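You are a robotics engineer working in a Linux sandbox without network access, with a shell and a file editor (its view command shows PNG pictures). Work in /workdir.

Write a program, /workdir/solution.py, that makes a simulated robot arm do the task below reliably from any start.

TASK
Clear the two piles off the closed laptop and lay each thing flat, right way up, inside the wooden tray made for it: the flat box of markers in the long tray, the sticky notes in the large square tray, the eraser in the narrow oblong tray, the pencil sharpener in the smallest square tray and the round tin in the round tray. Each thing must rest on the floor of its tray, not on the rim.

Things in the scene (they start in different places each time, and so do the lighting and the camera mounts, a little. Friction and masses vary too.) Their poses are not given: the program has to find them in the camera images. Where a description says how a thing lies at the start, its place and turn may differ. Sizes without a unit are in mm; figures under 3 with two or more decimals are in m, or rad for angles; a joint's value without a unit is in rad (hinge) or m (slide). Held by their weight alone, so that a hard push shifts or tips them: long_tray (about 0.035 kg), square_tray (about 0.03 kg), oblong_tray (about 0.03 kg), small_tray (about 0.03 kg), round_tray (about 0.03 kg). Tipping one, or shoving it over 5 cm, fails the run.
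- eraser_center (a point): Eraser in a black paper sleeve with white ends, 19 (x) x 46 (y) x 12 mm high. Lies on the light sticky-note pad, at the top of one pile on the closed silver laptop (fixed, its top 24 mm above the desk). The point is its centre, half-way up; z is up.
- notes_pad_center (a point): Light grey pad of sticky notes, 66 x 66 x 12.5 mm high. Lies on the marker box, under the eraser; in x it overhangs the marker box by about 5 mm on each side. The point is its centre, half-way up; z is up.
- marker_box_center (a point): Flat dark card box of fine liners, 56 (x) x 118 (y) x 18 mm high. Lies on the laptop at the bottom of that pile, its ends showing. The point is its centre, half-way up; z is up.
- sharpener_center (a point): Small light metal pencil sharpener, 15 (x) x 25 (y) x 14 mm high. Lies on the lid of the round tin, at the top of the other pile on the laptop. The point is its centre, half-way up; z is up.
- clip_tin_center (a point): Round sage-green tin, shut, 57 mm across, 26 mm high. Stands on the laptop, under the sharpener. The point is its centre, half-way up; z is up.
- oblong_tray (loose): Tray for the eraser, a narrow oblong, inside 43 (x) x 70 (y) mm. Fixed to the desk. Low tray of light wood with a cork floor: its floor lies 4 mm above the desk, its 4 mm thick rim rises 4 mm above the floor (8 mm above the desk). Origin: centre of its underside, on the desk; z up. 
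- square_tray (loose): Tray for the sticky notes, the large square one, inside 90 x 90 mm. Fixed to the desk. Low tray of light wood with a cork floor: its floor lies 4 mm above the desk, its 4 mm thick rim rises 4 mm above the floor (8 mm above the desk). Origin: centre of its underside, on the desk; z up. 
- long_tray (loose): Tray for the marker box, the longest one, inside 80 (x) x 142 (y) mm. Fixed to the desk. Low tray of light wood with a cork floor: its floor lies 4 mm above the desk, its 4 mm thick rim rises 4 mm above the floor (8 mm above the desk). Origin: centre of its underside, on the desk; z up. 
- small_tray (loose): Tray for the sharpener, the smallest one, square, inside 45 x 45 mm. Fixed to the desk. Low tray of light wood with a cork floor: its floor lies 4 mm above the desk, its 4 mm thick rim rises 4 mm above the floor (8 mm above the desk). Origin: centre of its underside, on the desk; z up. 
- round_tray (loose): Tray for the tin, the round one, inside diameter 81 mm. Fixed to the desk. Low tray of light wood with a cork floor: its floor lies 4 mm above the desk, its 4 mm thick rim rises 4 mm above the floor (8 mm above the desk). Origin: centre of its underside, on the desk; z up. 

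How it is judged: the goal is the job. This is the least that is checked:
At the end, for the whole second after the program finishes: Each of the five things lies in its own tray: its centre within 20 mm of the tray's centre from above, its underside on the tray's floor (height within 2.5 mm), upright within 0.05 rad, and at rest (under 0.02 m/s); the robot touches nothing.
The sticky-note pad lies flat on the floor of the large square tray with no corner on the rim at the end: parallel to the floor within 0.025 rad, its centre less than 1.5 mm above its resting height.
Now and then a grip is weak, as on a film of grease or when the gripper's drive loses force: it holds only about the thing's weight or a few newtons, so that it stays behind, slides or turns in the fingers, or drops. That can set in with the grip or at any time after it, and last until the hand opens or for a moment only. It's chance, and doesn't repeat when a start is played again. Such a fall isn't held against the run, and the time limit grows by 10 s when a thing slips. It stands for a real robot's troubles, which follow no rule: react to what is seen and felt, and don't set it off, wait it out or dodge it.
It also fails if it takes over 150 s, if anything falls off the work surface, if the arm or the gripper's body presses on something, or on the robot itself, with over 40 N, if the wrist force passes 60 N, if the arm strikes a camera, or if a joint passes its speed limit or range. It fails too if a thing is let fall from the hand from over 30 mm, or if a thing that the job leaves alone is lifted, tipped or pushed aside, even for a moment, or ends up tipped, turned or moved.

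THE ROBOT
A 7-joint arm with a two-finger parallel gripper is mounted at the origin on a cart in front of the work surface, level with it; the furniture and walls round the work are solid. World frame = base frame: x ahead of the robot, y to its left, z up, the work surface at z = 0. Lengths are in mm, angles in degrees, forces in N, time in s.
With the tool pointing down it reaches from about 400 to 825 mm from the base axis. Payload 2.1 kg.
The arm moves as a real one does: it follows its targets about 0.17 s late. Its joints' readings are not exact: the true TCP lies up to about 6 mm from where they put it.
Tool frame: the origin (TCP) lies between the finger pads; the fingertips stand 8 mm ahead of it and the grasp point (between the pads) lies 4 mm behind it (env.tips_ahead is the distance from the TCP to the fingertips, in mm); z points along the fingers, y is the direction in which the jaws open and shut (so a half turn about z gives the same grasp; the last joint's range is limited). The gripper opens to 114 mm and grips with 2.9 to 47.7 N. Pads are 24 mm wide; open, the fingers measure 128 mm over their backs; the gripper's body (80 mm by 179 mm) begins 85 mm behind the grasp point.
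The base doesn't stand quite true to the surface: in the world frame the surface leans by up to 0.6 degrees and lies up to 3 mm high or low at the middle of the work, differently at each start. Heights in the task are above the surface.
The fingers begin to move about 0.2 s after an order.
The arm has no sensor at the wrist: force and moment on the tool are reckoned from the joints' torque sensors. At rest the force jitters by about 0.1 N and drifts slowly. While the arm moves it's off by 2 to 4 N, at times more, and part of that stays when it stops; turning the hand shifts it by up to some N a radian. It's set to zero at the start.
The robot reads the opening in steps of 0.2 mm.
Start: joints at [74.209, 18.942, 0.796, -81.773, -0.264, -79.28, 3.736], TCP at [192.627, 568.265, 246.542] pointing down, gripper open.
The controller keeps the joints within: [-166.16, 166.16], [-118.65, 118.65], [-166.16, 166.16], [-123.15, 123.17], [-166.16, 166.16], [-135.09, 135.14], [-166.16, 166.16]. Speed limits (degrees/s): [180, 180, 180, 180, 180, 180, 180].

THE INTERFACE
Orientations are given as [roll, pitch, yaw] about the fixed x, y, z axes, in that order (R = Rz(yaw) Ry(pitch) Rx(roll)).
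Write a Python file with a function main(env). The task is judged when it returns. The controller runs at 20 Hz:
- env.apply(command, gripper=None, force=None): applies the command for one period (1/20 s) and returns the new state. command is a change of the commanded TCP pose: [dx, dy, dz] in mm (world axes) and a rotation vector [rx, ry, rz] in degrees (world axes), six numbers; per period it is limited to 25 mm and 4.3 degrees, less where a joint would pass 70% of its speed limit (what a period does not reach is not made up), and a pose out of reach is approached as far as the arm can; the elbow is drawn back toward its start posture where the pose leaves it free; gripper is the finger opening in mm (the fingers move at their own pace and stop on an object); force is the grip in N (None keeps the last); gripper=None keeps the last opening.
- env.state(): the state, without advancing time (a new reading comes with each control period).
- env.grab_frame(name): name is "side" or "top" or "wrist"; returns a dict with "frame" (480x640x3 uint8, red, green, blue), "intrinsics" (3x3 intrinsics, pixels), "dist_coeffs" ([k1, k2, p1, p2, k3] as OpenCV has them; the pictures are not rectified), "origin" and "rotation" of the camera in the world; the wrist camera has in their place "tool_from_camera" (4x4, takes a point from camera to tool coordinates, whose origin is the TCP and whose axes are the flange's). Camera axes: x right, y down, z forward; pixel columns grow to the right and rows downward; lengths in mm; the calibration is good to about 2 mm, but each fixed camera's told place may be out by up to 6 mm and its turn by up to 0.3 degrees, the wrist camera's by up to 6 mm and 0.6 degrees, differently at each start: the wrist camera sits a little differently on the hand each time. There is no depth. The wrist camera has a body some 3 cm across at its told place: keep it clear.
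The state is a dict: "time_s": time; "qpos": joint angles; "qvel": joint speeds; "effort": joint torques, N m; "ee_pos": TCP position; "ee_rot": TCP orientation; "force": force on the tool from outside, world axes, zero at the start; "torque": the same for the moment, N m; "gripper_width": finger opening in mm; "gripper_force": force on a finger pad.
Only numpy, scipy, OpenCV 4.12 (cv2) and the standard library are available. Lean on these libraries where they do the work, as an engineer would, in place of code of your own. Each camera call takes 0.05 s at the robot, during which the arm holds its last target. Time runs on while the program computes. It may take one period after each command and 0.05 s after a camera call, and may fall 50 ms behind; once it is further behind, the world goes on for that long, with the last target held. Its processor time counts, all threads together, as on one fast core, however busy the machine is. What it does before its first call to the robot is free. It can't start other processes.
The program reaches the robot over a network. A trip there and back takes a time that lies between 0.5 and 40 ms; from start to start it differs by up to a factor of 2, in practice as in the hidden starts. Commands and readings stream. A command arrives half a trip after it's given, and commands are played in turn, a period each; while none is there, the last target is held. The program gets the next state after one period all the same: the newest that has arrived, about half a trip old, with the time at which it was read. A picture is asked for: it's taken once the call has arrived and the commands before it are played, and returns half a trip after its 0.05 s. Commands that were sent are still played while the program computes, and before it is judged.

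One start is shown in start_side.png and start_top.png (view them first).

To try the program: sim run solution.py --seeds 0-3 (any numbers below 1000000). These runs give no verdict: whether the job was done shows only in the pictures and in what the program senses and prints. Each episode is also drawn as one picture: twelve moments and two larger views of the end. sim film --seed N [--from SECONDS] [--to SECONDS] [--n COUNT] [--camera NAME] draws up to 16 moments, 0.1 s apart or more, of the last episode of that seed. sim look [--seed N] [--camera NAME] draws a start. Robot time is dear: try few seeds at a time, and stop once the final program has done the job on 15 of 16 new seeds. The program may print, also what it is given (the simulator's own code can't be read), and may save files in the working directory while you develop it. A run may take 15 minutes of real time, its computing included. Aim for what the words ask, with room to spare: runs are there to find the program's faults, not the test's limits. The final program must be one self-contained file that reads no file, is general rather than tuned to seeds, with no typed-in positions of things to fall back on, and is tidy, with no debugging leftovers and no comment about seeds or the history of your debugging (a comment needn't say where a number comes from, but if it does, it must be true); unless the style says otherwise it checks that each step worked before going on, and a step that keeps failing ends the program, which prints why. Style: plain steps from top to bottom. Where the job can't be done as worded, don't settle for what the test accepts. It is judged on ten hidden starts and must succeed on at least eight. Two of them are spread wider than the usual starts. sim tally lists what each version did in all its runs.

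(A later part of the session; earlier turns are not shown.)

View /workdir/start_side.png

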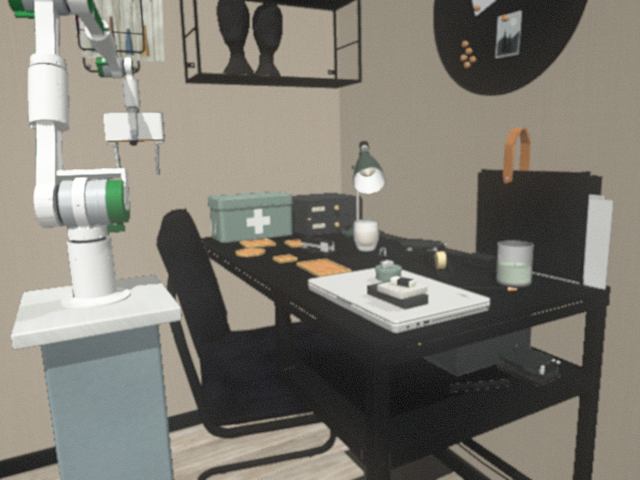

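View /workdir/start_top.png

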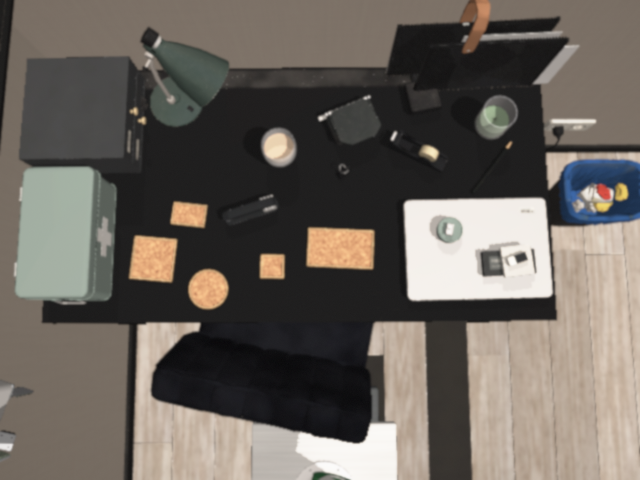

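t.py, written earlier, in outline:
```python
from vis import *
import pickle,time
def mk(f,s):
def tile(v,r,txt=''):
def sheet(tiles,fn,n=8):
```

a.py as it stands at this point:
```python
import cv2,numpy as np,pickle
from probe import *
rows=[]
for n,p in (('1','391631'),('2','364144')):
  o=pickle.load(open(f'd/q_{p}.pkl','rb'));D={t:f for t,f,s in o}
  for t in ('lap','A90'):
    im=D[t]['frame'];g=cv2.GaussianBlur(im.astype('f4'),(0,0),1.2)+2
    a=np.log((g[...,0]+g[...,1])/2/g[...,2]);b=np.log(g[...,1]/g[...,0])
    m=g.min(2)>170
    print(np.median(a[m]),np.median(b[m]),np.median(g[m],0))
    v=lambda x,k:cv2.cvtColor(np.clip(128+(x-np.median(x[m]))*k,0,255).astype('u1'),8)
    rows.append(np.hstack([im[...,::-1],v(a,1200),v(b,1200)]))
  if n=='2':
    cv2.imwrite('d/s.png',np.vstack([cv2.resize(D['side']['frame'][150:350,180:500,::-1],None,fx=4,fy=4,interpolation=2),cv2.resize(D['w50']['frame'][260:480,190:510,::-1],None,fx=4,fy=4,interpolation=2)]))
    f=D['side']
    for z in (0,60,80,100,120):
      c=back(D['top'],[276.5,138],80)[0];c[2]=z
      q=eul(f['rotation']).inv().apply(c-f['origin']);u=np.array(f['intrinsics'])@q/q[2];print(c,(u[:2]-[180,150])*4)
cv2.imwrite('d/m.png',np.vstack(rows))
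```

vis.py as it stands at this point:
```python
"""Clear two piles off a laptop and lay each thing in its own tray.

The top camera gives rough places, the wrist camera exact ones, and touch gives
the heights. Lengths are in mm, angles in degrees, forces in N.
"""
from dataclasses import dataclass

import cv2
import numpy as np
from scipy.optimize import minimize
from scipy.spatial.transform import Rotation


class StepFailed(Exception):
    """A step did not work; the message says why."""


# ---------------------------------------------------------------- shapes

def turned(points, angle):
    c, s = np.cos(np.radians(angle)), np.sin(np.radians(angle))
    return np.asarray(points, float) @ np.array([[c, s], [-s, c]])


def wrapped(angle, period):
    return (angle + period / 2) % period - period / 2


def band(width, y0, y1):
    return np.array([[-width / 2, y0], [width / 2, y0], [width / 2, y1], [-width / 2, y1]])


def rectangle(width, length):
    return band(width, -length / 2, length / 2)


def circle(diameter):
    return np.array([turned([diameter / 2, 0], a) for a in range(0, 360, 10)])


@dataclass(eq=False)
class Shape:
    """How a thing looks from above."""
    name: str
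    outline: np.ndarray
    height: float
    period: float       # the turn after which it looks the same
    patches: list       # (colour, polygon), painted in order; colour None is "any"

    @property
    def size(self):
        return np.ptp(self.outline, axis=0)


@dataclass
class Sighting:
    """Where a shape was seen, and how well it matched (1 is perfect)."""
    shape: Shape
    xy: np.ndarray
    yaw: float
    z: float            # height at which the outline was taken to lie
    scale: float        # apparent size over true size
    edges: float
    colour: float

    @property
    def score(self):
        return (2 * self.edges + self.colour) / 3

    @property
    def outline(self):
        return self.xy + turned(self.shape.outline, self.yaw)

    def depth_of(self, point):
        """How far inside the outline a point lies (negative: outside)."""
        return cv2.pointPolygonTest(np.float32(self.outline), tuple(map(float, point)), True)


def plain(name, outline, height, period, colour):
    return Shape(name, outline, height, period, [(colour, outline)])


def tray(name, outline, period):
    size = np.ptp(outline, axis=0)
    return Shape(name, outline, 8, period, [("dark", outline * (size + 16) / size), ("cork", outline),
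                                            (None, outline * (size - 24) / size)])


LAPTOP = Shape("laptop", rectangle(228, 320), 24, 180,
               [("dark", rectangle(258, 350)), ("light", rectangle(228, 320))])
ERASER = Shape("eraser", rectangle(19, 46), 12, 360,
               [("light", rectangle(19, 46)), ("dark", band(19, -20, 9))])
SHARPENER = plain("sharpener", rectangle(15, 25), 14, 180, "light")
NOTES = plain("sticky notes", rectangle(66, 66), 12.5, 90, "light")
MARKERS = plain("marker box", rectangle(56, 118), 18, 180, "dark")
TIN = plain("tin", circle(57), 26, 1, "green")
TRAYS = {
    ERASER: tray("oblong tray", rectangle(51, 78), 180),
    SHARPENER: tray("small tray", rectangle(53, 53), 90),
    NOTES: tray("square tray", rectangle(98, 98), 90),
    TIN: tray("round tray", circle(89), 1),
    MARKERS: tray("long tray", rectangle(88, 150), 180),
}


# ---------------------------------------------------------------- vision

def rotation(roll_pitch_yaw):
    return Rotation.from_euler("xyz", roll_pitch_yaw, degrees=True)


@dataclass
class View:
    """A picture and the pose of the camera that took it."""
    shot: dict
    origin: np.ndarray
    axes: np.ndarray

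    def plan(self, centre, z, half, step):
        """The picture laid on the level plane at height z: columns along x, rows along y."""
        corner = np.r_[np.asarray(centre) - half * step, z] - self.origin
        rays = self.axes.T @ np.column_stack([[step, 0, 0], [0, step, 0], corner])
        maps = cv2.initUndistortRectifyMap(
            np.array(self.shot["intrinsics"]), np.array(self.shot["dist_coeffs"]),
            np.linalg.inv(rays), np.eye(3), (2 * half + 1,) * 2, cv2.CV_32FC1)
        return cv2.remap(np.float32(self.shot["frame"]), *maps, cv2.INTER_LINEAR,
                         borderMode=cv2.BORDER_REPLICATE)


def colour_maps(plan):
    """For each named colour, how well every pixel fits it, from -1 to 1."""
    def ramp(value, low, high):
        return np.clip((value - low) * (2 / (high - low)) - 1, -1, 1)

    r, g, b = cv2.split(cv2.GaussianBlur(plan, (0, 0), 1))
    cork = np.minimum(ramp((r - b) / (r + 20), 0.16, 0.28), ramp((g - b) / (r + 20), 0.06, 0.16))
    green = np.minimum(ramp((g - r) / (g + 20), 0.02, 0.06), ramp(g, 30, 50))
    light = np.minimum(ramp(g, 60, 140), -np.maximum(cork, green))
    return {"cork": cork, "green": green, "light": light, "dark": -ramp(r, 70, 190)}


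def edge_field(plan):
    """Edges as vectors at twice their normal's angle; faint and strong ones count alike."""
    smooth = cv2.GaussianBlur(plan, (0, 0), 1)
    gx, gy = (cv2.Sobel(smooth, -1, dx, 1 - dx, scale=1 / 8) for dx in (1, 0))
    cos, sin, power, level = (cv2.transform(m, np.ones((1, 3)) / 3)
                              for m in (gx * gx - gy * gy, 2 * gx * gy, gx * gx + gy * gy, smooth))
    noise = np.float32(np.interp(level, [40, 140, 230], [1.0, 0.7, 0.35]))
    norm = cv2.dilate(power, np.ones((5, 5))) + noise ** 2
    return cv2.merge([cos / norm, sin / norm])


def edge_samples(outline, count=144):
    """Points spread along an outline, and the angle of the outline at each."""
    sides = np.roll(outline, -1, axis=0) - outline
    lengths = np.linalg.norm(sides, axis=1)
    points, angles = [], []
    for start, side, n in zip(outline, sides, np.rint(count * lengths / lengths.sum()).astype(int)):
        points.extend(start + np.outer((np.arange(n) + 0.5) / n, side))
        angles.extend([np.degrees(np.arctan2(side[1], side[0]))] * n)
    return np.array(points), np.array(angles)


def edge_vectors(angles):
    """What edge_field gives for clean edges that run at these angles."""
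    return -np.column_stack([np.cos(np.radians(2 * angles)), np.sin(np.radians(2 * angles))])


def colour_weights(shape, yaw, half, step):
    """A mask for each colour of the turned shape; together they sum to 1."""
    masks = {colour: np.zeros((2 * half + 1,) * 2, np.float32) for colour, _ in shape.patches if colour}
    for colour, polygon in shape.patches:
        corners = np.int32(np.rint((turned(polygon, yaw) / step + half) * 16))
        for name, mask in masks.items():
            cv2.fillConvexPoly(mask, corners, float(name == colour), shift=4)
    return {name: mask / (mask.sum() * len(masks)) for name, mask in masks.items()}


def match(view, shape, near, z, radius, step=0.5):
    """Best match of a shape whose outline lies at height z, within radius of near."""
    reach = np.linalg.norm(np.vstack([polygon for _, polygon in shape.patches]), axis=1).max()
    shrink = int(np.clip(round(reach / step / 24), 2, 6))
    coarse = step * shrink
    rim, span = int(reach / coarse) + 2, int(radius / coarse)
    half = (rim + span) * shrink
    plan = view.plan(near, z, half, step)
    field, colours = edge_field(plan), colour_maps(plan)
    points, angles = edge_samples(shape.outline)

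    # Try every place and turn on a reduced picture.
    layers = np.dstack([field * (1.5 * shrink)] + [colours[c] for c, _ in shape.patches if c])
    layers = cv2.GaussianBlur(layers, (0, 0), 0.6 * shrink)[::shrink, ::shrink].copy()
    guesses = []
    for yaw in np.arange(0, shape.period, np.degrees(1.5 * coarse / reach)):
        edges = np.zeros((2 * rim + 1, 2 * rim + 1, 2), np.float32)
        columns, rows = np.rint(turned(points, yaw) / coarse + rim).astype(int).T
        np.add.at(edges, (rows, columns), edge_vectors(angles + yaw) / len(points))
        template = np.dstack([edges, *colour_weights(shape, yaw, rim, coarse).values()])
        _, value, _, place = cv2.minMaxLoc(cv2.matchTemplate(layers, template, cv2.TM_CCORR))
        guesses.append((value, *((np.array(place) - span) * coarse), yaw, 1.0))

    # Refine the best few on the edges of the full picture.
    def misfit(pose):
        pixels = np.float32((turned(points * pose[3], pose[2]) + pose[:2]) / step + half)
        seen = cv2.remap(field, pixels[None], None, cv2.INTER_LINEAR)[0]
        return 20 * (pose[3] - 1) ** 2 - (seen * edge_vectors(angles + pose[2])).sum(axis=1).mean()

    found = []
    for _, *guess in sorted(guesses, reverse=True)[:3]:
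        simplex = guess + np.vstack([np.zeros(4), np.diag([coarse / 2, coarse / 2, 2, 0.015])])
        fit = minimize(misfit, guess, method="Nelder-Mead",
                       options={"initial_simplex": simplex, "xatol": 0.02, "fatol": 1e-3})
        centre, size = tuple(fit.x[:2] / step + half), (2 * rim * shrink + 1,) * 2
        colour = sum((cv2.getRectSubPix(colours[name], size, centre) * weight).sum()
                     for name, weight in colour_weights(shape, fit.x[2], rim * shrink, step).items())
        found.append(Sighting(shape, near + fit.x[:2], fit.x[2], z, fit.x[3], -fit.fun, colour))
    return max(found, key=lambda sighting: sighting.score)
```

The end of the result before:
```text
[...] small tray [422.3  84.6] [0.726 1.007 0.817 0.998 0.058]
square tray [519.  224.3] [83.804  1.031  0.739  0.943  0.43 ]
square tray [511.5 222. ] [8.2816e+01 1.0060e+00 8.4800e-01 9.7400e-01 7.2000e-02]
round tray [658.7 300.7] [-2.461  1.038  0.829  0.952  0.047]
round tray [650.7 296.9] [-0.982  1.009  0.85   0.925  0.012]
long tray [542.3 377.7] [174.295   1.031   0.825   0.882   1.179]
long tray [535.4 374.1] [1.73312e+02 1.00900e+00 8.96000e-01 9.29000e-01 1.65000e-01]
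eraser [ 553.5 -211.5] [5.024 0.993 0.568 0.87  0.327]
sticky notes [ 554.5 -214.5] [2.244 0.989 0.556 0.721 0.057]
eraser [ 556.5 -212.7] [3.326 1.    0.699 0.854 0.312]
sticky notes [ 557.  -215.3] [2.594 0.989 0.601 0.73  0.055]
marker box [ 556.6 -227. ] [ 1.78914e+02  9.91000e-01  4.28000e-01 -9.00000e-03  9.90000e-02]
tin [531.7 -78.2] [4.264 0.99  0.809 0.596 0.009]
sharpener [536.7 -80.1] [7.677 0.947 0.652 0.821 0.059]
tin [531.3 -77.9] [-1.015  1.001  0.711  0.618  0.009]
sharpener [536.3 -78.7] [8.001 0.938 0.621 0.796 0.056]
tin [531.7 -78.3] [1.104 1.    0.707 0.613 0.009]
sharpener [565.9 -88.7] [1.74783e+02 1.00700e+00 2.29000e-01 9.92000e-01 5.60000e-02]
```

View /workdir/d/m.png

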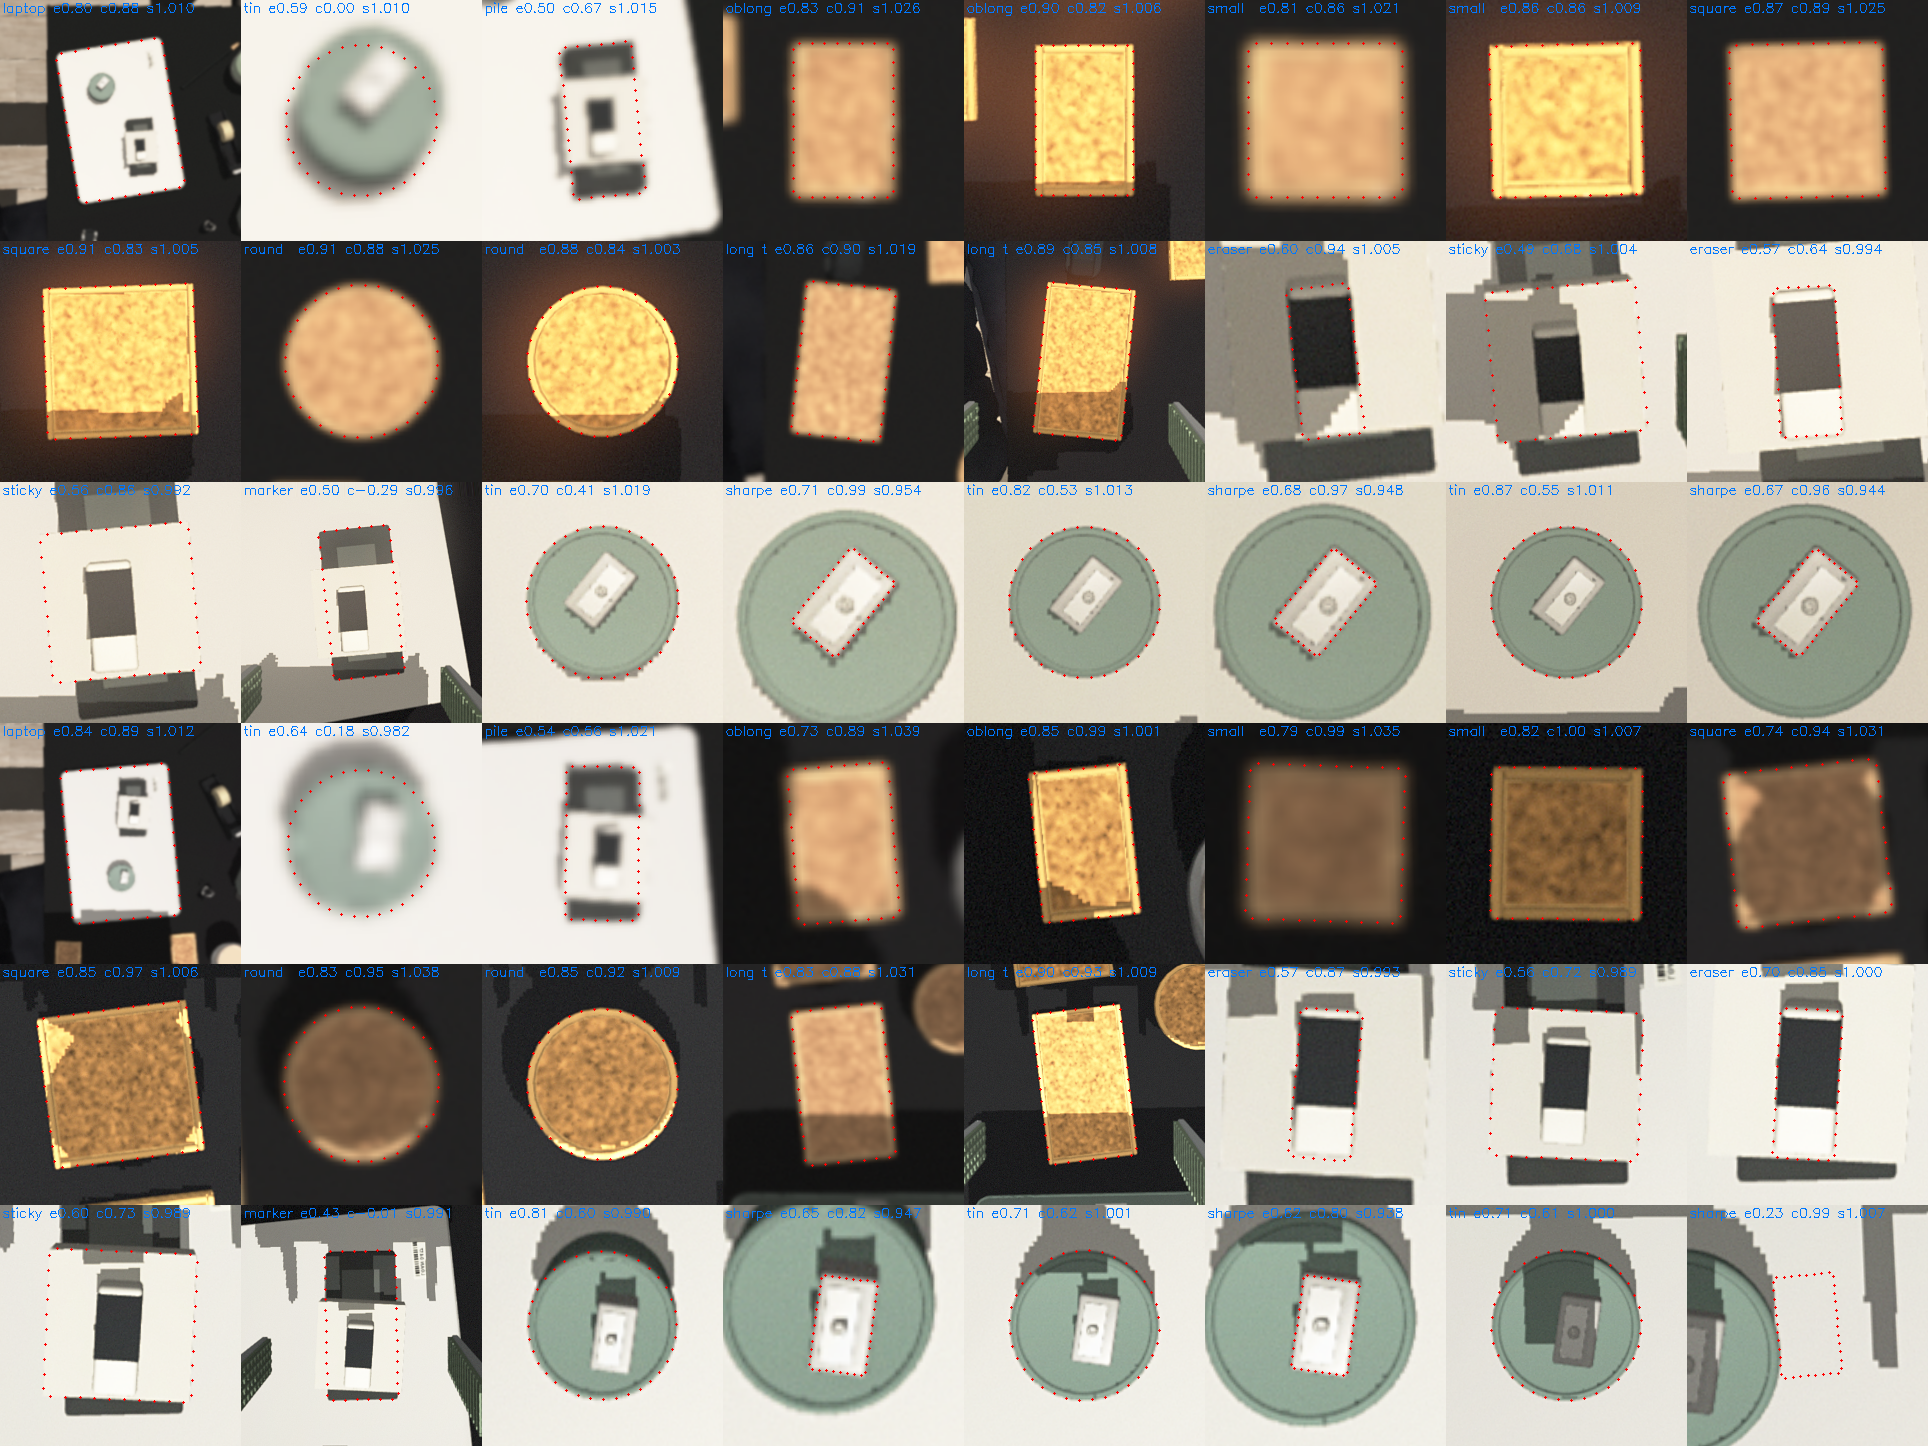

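```bash
cd /workdir; python3 - <<'E'
s=open('vis.py').read()
s=s.replace('from dataclasses import dataclass','from dataclasses import dataclass, replace')
s=s.replace('''SHARPENER = plain("sharpener", rectangle(15, 25), 14, 180, "light")''','''SHARPENER = Shape("sharpener", rectangle(14.5, 24), 14, 180,
                  [("not light", rectangle(22, 32)), ("light", rectangle(14.5, 24))])''')
s=s.replace('''TRAYS = {''','''COVERED_MARKERS = Shape("marker box", MARKERS.outline, MARKERS.height, 180,
                        [("light", rectangle(86, 148)), ("dark", MARKERS.outline), (None, NOTES.outline)])
COVERED_TIN = Shape("tin", TIN.outline, TIN.height, 1, [("green", TIN.outline), (None, circle(36))])
TRAYS = {''')
s=s.replace('ramp(g, 60, 140)','ramp(g, 50, 110)').replace('''"light": light, "dark": -ramp(r, 70, 190)}''','''"light": light, "not light": -light, "dark": -ramp(r, 70, 190)}''')
s=s.replace('shrink = int(np.clip(round(reach / step / 24), 2, 6))','shrink = int(np.clip(round(reach / step / 16), 2, 5))')
open('vis.py','w').write(s)
E
cat > task.py <<'E'


def require(sighting):
    if sighting.score < GOOD_MATCH:
        raise StepFailed(f"cannot see the {sighting.shape.name} (best match {sighting.score:.2f})")
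    return sighting


def ranged(view, sighting):
    """The sighting moved along the line of sight to where it has its true size."""
    point = view.origin + (np.r_[sighting.xy, sighting.z] - view.origin) / sighting.scale
    return replace(sighting, xy=point[:2], z=point[2], scale=1.0)


# ---------------------------------------------------------------- arm

GOOD_MATCH = 0.45
PERIOD = 0.05
USUAL_YAW = -90     # jaws along x, wrist camera on the robot's right
SAFE_Z = 125        # TCP height at which the fingers clear the clutter on the desk
CARRY_Z = 100       # TCP height at which a held thing clears the piles
GRIP = 20


class Arm:
    """The arm with its tool pointing down; a pose is (x, y, z, yaw) of the TCP."""

    def __init__(self, env):
        self.env = env
        self.state = env.state()
        self.goal = np.r_[self.state["ee_pos"], self.state["ee_rot"][2]]
        self.camera_shift = np.zeros(3)
        self.held_width = None

    @property
    def position(self):
        return np.array(self.state["ee_pos"])

    def step(self, change=(0, 0, 0, 0), trim=(0, 0, 0, 0, 0, 0)):
        """One period. change moves the goal; trim only pulls the arm toward it."""
        self.state = self.env.apply(np.r_[change[:3], 0, 0, change[3]] + trim)
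        self.goal = self.goal + change
        if self.held_width and self.state["gripper_width"] < self.held_width - 6:
            self.held_width = None
            raise Slipped("it slipped out of the fingers")

    def wait(self, seconds):
        for _ in range(round(seconds / PERIOD)):
            self.step()

    def true_up(self):
        """At rest: take out the offset between the goal and where the arm stands."""
        tilt = rotation([180, 0, self.goal[3]]) * rotation(self.state["ee_rot"]).inv()
        error = np.r_[self.goal[:3] - self.position, tilt.as_rotvec(degrees=True)]
        for _ in range(4):
            self.step(trim=error / 4)

    def move(self, *poses, speed=350):
        """Move smoothly through the poses, rounding the corners a little."""
        changes, start = np.zeros((0, 4)), 0
        for leg in np.diff([self.goal, *poses], axis=0):
            length = np.linalg.norm(leg[:3])
            seconds = max(np.pi / 2 * length / speed, np.pi / 2 * abs(leg[3]) / 80, np.sqrt(length / 220))
            count = int(seconds / PERIOD) + 1
            changes = np.pad(changes, ((0, max(0, start + count - len(changes))), (0, 0)))
            changes[start:start + count] -= np.outer(np.diff(np.cos(np.linspace(0, np.pi, count + 1))), leg / 2)
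            start = len(changes) - min(count // 4, 4)
        for change in changes:
            self.step(change)

    def lower(self, slow_z, end_z):
        """Go straight down to end_z, slowly from slow_z. Stops on contact and then returns True."""
        forces, pace = [self.state["force"][2]] * 8, 0
        while self.position[2] > end_z + 0.5:
            pace = min(pace + 0.5, np.clip((self.goal[2] - slow_z) / 6, 0.6, 3.5))
            if self.goal[2] <= end_z:
                pace = 0.15
            sideways = 0.06 * (self.goal[:2] - self.position[:2])
            self.step((0, 0, -pace, 0), np.r_[sideways, 0, 0, 0, 0])
            forces.append(self.state["force"][2])
            rise = min(forces[-2:]) - np.median(forces[-12:-4])
            if rise > 2.5 + pace or self.goal[2] < end_z - 5:
                self.step((0, 0, self.position[2] - self.goal[2], 0))
                self.wait(0.15)
                return True
        return False

    def fingers(self, opening, wait=True):
        self.state = self.env.apply(np.zeros(6), gripper=opening, force=GRIP)
        widths = []
        while wait and len(widths) < 40 and (len(widths) < 9 or np.ptp(widths[-4:]) > 0.5):
            self.step()
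            widths.append(self.state["gripper_width"])

    def photo(self):
        """Come to rest and take a wrist picture; returns it with the arm's state."""
        self.wait(0.4)
        shot = self.env.grab_frame("wrist")
        self.state = self.env.state()
        if np.linalg.norm(self.goal[:3] - self.position) > 25:
            raise StepFailed(f"the arm does not reach {self.goal[:3].round()}")
        return shot, self.state

    def view(self, shot, state):
        mount, tool = np.array(shot["tool_from_camera"]), rotation(state["ee_rot"]).as_matrix()
        return View(shot, state["ee_pos"] + tool @ (mount[:3, 3] + self.camera_shift), tool @ mount[:3, :3])


class Slipped(StepFailed):
    pass


def hand_yaw(sighting, period):
    """Hand yaw that puts the jaws across a thing, within the last joint's range."""
    bearing = np.degrees(np.arctan2(sighting.xy[1], sighting.xy[0]))
    yaw = USUAL_YAW + wrapped(sighting.yaw, min(period, 180))
    if bearing - yaw > 164:
        yaw += min(period, 180)
    return max(yaw, bearing - 158)


# ---------------------------------------------------------------- the job

class Job:
    def __init__(self, env):
        self.env, self.arm = env, Arm(env)
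        self.camera_offset = np.array(env.grab_frame("wrist")["tool_from_camera"])[:3, 3]

    def survey_from_above(self):
        shot = self.env.grab_frame("top")
        view = View(shot, np.array(shot["origin"]), rotation(shot["rotation"]).as_matrix())
        middle = (view.origin - view.axes[:, 2] * view.origin[2] / view.axes[2, 2])[:2]
        self.trays = {thing: require(match(view, shape, middle, 4, 540, 2)) for thing, shape in TRAYS.items()}
        self.laptop = require(match(view, LAPTOP, middle, LAPTOP.height, 540, 2))
        self.things = {thing: require(match(view, shape, self.laptop.xy, LAPTOP.height + thing.height, 160, 2))
                       for thing, shape in ((MARKERS, COVERED_MARKERS), (TIN, COVERED_TIN))}
        self.left_limit = max(t.xy[1] for t in self.trays.values())

    def look_at(self, xy, yaw=USUAL_YAW, z=SAFE_Z):
        arm = self.arm
        x, y = xy - rotation([180, 0, yaw]).apply(self.camera_offset)[:2]
        arm.move((*arm.goal[:2], max(arm.goal[2], SAFE_Z), arm.goal[3]),
                 (min(x, 660), min(y, self.left_limit), z, yaw))
        return arm.photo()

    def touch_laptop(self):
        arm, piles = self.arm, self.things.values()
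        middle = np.mean([pile.xy for pile in piles], axis=0)
        spots = [spot for spot in middle + np.mgrid[-120:121:10, -120:121:10].reshape(2, -1).T
                 if self.laptop.depth_of(spot) > 25 and all(pile.depth_of(spot) < -40 for pile in piles)]
        spot = min(spots, key=lambda spot: np.linalg.norm(spot - middle))
        z = LAPTOP.height + self.env.tips_ahead
        arm.fingers(0, wait=False)
        arm.move((*spot, SAFE_Z, USUAL_YAW), (*spot, z + 50, USUAL_YAW))
        if not arm.lower(z + 10, z - 16):
            raise StepFailed("felt no laptop under the fingers")
        self.laptop.z = arm.position[2] - self.env.tips_ahead
        arm.move((*spot, SAFE_Z, USUAL_YAW))

    def survey_with_hand(self):
        arm = self.arm
        order = sorted(self.trays, key=lambda thing: -self.trays[thing].xy[1])
        arm.wait(0.1)
        arm.true_up()
        x, y = self.trays[order[0]].xy
        arm.move((min(x, 600), y, arm.goal[2], USUAL_YAW))
        tray_photos = {thing: self.look_at(self.trays[thing].xy) for thing in order}
        tin = self.things[TIN]
        tin_photos = [self.look_at(tin.xy, yaw) for yaw in (USUAL_YAW + 90, USUAL_YAW)]
        shift = require(match(arm.view(*tin_photos[1]), COVERED_TIN, tin.xy, tin.z, 35)).xy - tin.xy
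        for sighting in (self.laptop, *self.things.values()):
            sighting.xy = sighting.xy + shift
        arm.wait(0.3)
        arm.true_up()
        self.touch_laptop()

        views = [arm.view(*photo) for photo in tin_photos]
        tops = [ranged(v, require(match(v, COVERED_TIN, tin.xy, self.laptop.z + TIN.height, 30))) for v in views]
        tools = [rotation(state["ee_rot"]).as_matrix()[:2, :2] for _, state in tin_photos]
        arm.camera_shift = np.r_[np.linalg.solve(tools[0] - tools[1], tops[1].xy - tops[0].xy),
                                 (tops[0].z + tops[1].z) / 2 - self.laptop.z - TIN.height]
        print("shift", arm.camera_shift.round(1), "laptop", self.laptop.z.round(1))
        for thing, photo in tray_photos.items():
            view = arm.view(*photo)
            for radius in (35, 6):
                rough = self.trays[thing]
                self.trays[thing] = ranged(view, require(match(view, rough.shape, rough.xy, rough.z, radius)))
        for thing, below in STACKED_ON.items():
            support = self.things.get(below, self.laptop)
            self.things[thing] = replace(self.things.get(thing, support), shape=thing, z=support.z + thing.height)

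    def locate(self, thing):
        last = self.things[thing]
        self.arm.fingers(thing.size[0] + 16, wait=False)
        view = self.arm.view(*self.look_at(last.xy))
        self.things[thing] = require(match(view, thing, last.xy, last.z, 35))

    def pick(self, thing):
        arm, seen = self.arm, self.things[thing]
        yaw = hand_yaw(seen, thing.period)
        z = seen.z - thing.height * 0.78 + self.env.tips_ahead
        arm.move((*seen.xy, CARRY_Z, yaw))
        arm.wait(0.2)
        if arm.lower(z, z):
            raise StepFailed("the fingers were stopped on their way down")
        arm.fingers(0)
        width = arm.state["gripper_width"]
        print(thing.name, "grip", round(width, 1), round(arm.state["gripper_force"], 1), (arm.position - np.r_[seen.xy, z]).round(1))
        arm.held_width = width
        arm.move((*seen.xy, CARRY_Z, yaw))

    def place(self, thing):
        arm, target = self.arm, self.trays[thing]
        yaw = hand_yaw(target, target.shape.period)
        z = target.z - 4 + thing.height * 0.22 + self.env.tips_ahead
        arm.move((min(target.xy[0], 620), target.xy[1], CARRY_Z, yaw), (*target.xy, CARRY_Z, yaw), (*target.xy, z + 40, yaw))
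        touched = arm.lower(z + 6, z - 10)
        print("  place", touched, (arm.position - np.r_[target.xy, z]).round(1), arm.state["time_s"])
        width, arm.held_width = arm.held_width, None
        arm.fingers(width + 5)
        arm.move((*target.xy, SAFE_Z, yaw))

    def check(self, thing):
        target = self.trays[thing]
        self.arm.fingers(100, wait=False)
        view = self.arm.view(*self.look_at(target.xy))
        t = match(view, target.shape, target.xy, target.z, 20)
        s = match(view, thing, t.xy, target.z - 4 + thing.height, 25)
        print("  check", (t.xy - target.xy).round(1), (s.xy - t.xy).round(1), round(wrapped(s.yaw - t.yaw, t.shape.period), 1), round(s.score, 2))


STACKED_ON = {TIN: LAPTOP, MARKERS: LAPTOP, NOTES: MARKERS, SHARPENER: TIN, ERASER: NOTES}


def main(env):
    cv2.setNumThreads(1)
    job = Job(env)
    job.survey_from_above()
    job.survey_with_hand()
    for thing in reversed(STACKED_ON):
        try:
            job.locate(thing)
            job.pick(thing)
            job.place(thing)
            job.check(thing)
        except StepFailed as e:
            print("!!!", thing.name, e, job.arm.position.round(), job.arm.state["time_s"])
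            p = job.arm.position[:2]
            job.look_at(p)
            job.arm.fingers(114)
            job.look_at(p, z=170)
E
cat > rec.py <<'E'

import pickle as _pk, time as _t
_main=main;_match=match;_L={'shots':[],'m':[],'s':[]}
def match(view,shape,near,z,radius,*a,**k):
    r=_match(view,shape,near,z,radius,*a,**k)
    _L['m'].append((view.shot,view.origin,view.axes,shape.name,shape.outline,np.array(near),z,radius,r.xy.copy(),r.yaw,r.scale,r.edges,r.colour));return r
class _Env:
    def __init__(s,e): s.e=e;s.tips_ahead=e.tips_ahead;s.g=114
    def state(s): return s.e.state()
    def apply(s,c,gripper=None,force=None):
        if gripper is not None: s.g=gripper
        if '_hook' in globals(): gripper=_hook(s,gripper)
        r=s.e.apply(c,gripper=gripper,force=force);_L['s'].append(np.r_[r['time_s'],r['ee_pos'],r['force'],r['gripper_width'],r['gripper_force'],s.g,r['qpos']]);return r
    def grab_frame(s,n):
        f=s.e.grab_frame(n);_L['shots'].append((n,f,s.e.state()));return f
def main(env):
    try: _main(_Env(env))
    finally:
        i=int([f for n,f,_ in _L['shots'] if n=='top'][0]['origin'][0]*1000);print('REC',i)
        _pk.dump(_L,open('d/r_%d.pkl'%i,'wb'))
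E
cat > go.sh <<'E'
cd /workdir; cat vis.py task.py > solution.py; cat solution.py rec.py $2 > dev.py
sim run dev.py --seeds $1 > d/log.txt; grep -v "drawn, pic" d/log.txt | sed 's/(forces smoothed.*limit)//'
awk '/^seed [0-9]+:/{s=$2+0} /REC/{system("mv d/r_"$2".pkl d/s"s".pkl")}' d/log.txt
E
cat > show.py <<'E'
from t import *
import sys
T=[]
for s in sys.argv[1:]:
    s,*k=s.split(':');L=pickle.load(open(f'd/s{s}.pkl','rb'))
    for sh,o,ax,n,ol,near,z,rad,xy,yaw,sc,e,c in L['m'][int(k[0]) if k else 21:]:
        T.append(tile(View(sh,o,ax),Sighting(Shape(n,ol,0,0,[]),xy,yaw,z,sc,e,c),f'{s} {xy.round()} z{z:.0f} r{rad:.0f}'))
sheet(T,'d/m.png')
E
time bash go.sh 1-4; python3 show.py 1 2 3 4
```

View /workdir/d/m.png

```text
seed 1: stopped at 3.68 s: the arm or the gripper's body pressed on something with over 40 N (arm wrist2 on wall_shelf_c8) (3.68 s, 1.53 s of it while the program computed)
  peaks : {'wrist_N': 5.26, 'joint_speed': 0.46}
  printed:
    REC 391631
seed 2: stopped at 3.89 s: the arm or the gripper's body pressed on something with over 40 N (arm wrist2 on wall_shelf_c8) (3.89 s, 1.67 s of it while the program computed)
  peaks : {'wrist_N': 5.08, 'joint_speed': 0.47}
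  printed:
    REC 364144
seed 3: stopped at 4.33 s: the arm or the gripper's body pressed on something with over 40 N (arm wrist2 on wall_shelf_c3) (4.33 s, 1.65 s of it while the program computed)
  peaks : {'wrist_N': 2.87, 'joint_speed': 0.44}
  printed:
    REC 368080
seed 4: stopped at 3.63 s: the arm or the gripper's body pressed on something with over 40 N (arm wrist2 on wall_shelf_c8) (3.63 s, 1.55 s of it while the program computed)
  peaks : {'wrist_N': 5.59, 'joint_speed': 0.44}
  printed:
    REC 390521
4 run

real	0m14.096s
user	0m0.035s
sys	0m0.017s
Traceback (most recent call last):
  File "/workdir/show.py", line 8, in <module>
    sheet(T,'d/m.png')
    ~~~~~^^^^^^^^^^^^^
  File "/workdir/t.py", line 17, in sheet
    tiles=tiles+[tiles[0]*0]*(-len(tiles)%n)
                 ~~~~~^^^
IndexError: list index out of range
```

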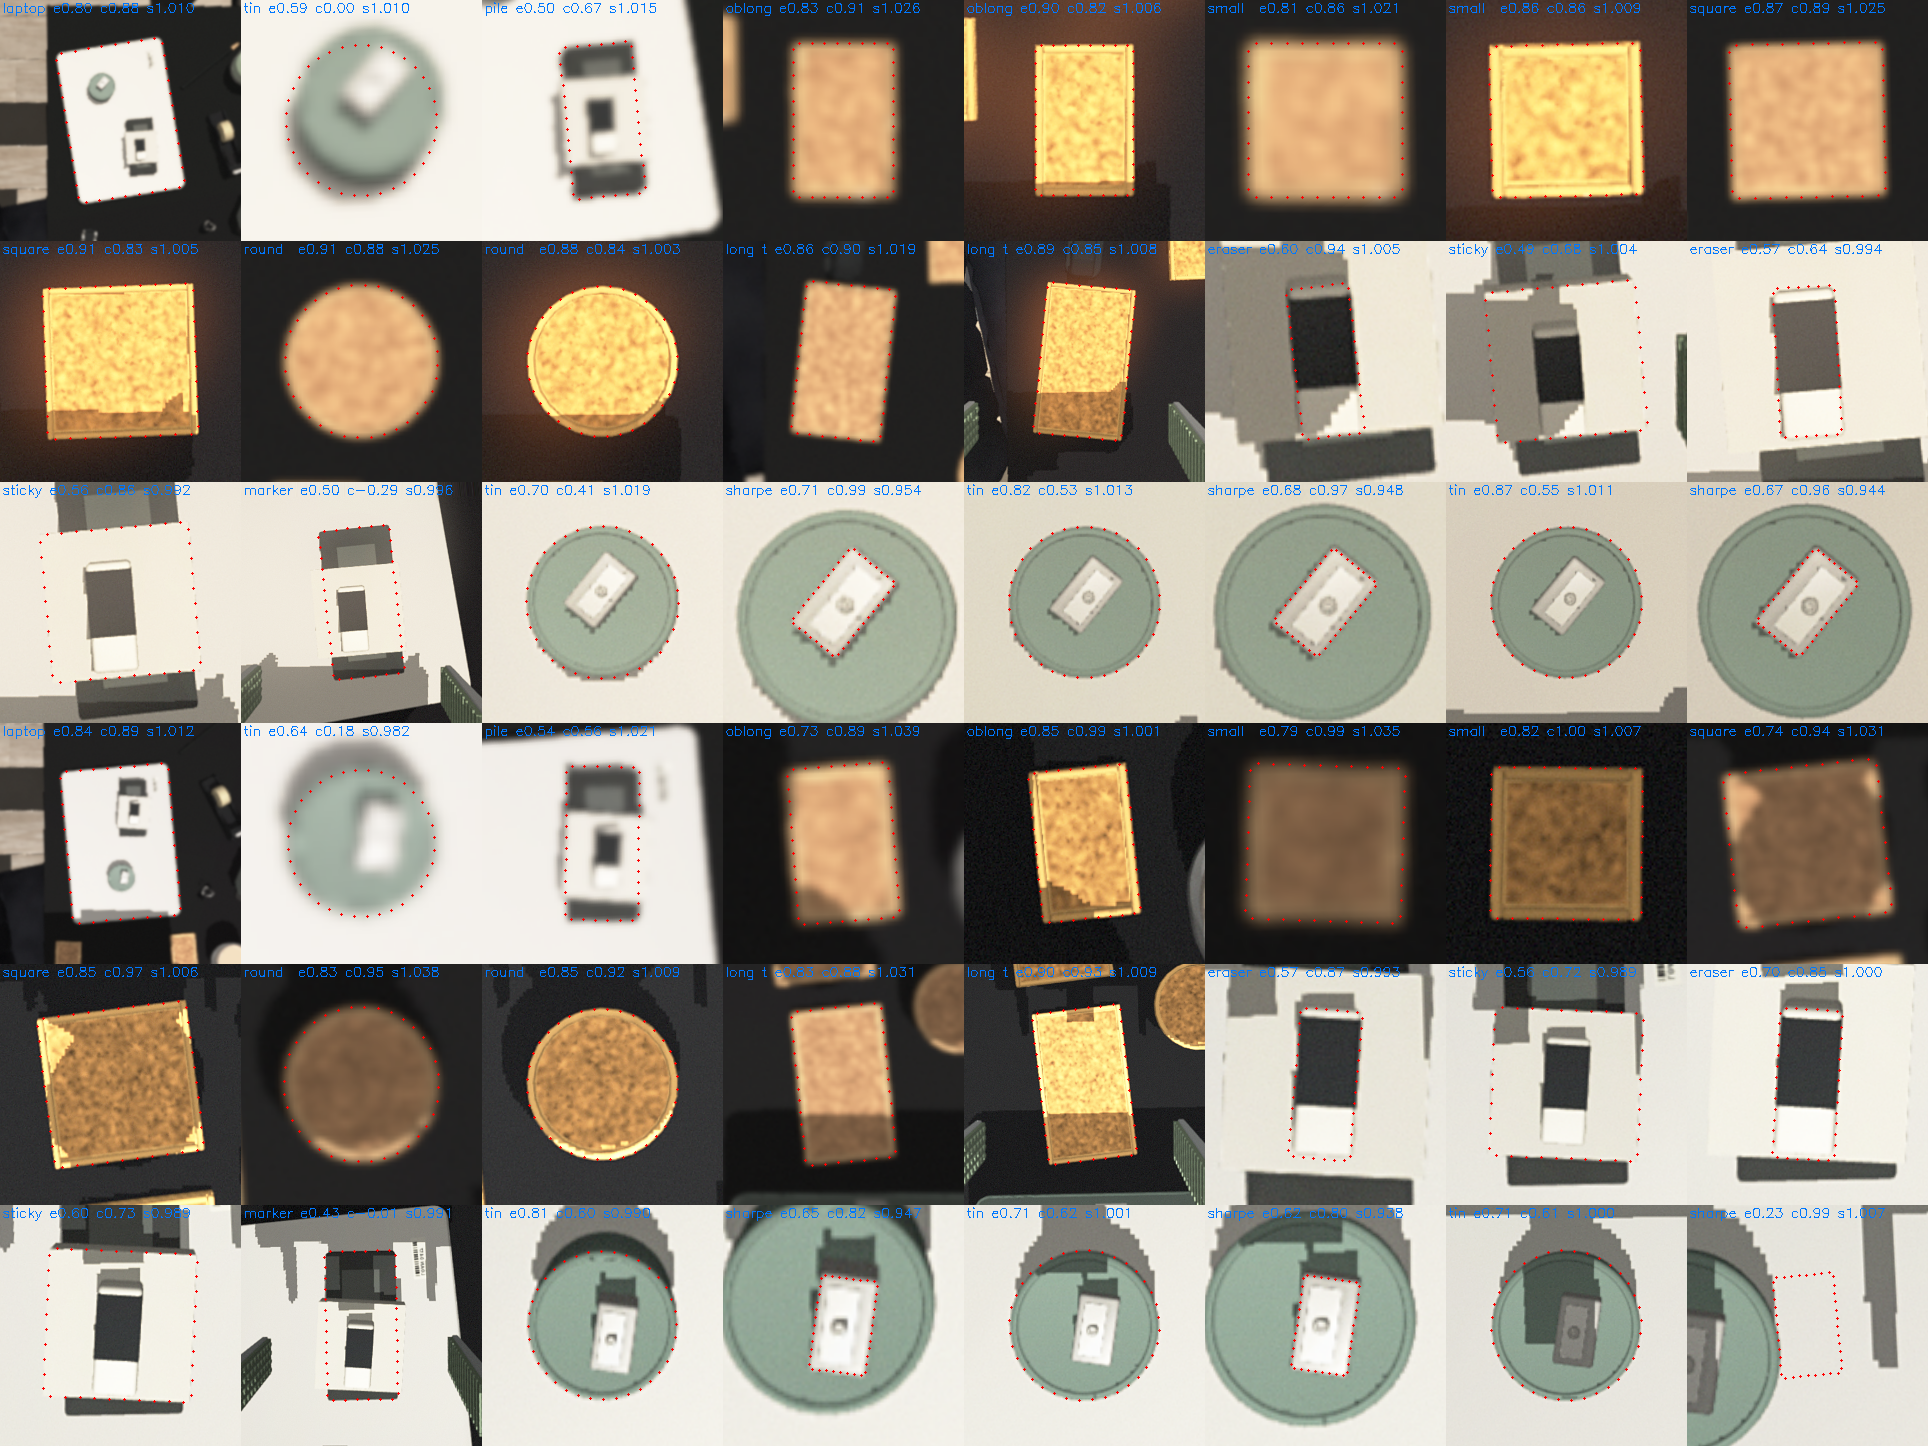

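```bash
cd /workdir; cat > a.py <<'E'
from t import *
for s in (1,2,3,4):
    L=pickle.load(open(f'd/s{s}.pkl','rb'));print(L['s'][-1].round())
o=pickle.load(open('d/q_391631.pkl','rb'));D={t:mk(f,s) for t,f,s in o}
v=D['side3'];im=cv2.resize(v.shot['frame'][...,::-1],None,fx=3,fy=3,interpolation=2)
def pr(p):
    q=v.axes.T@(np.array(p)-v.origin);return tuple(((np.array(v.shot['intrinsics'])@q/q[2])[:2]*3).astype(int).tolist())
for x,y in((582,401),(400,480),(850,290)):
  for z in range(0,800,100): cv2.circle(im,pr([x,y,z]),3,(0,0,255),-1);cv2.putText(im,str(z),pr([x,y,z]),0,.5,(0,0,255))
cv2.imwrite('d/m.png',im[:1000,:1400])
E
python3 a.py
```

View /workdir/d/m.png

```text
[  4. 368. 490. 250.  -7.  -7.   0. 114.   0. 114.  65.  23. -12. -77.
   5. -81.  57.]
[  4. 358. 478. 249.  -5.   1.  -0. 114.   0. 114.  66.  22. -13. -79.
   6. -81.  63.]
[  4. 350. 452. 248.  -0.  -5.  -2. 114.   0. 114.  68.  19. -16. -83.
   6. -79.  95.]
[  4. 363. 483. 249.  -3.   4.   1. 114.   0. 114.  65.  22. -12. -78.
   5. -81.  53.]
```

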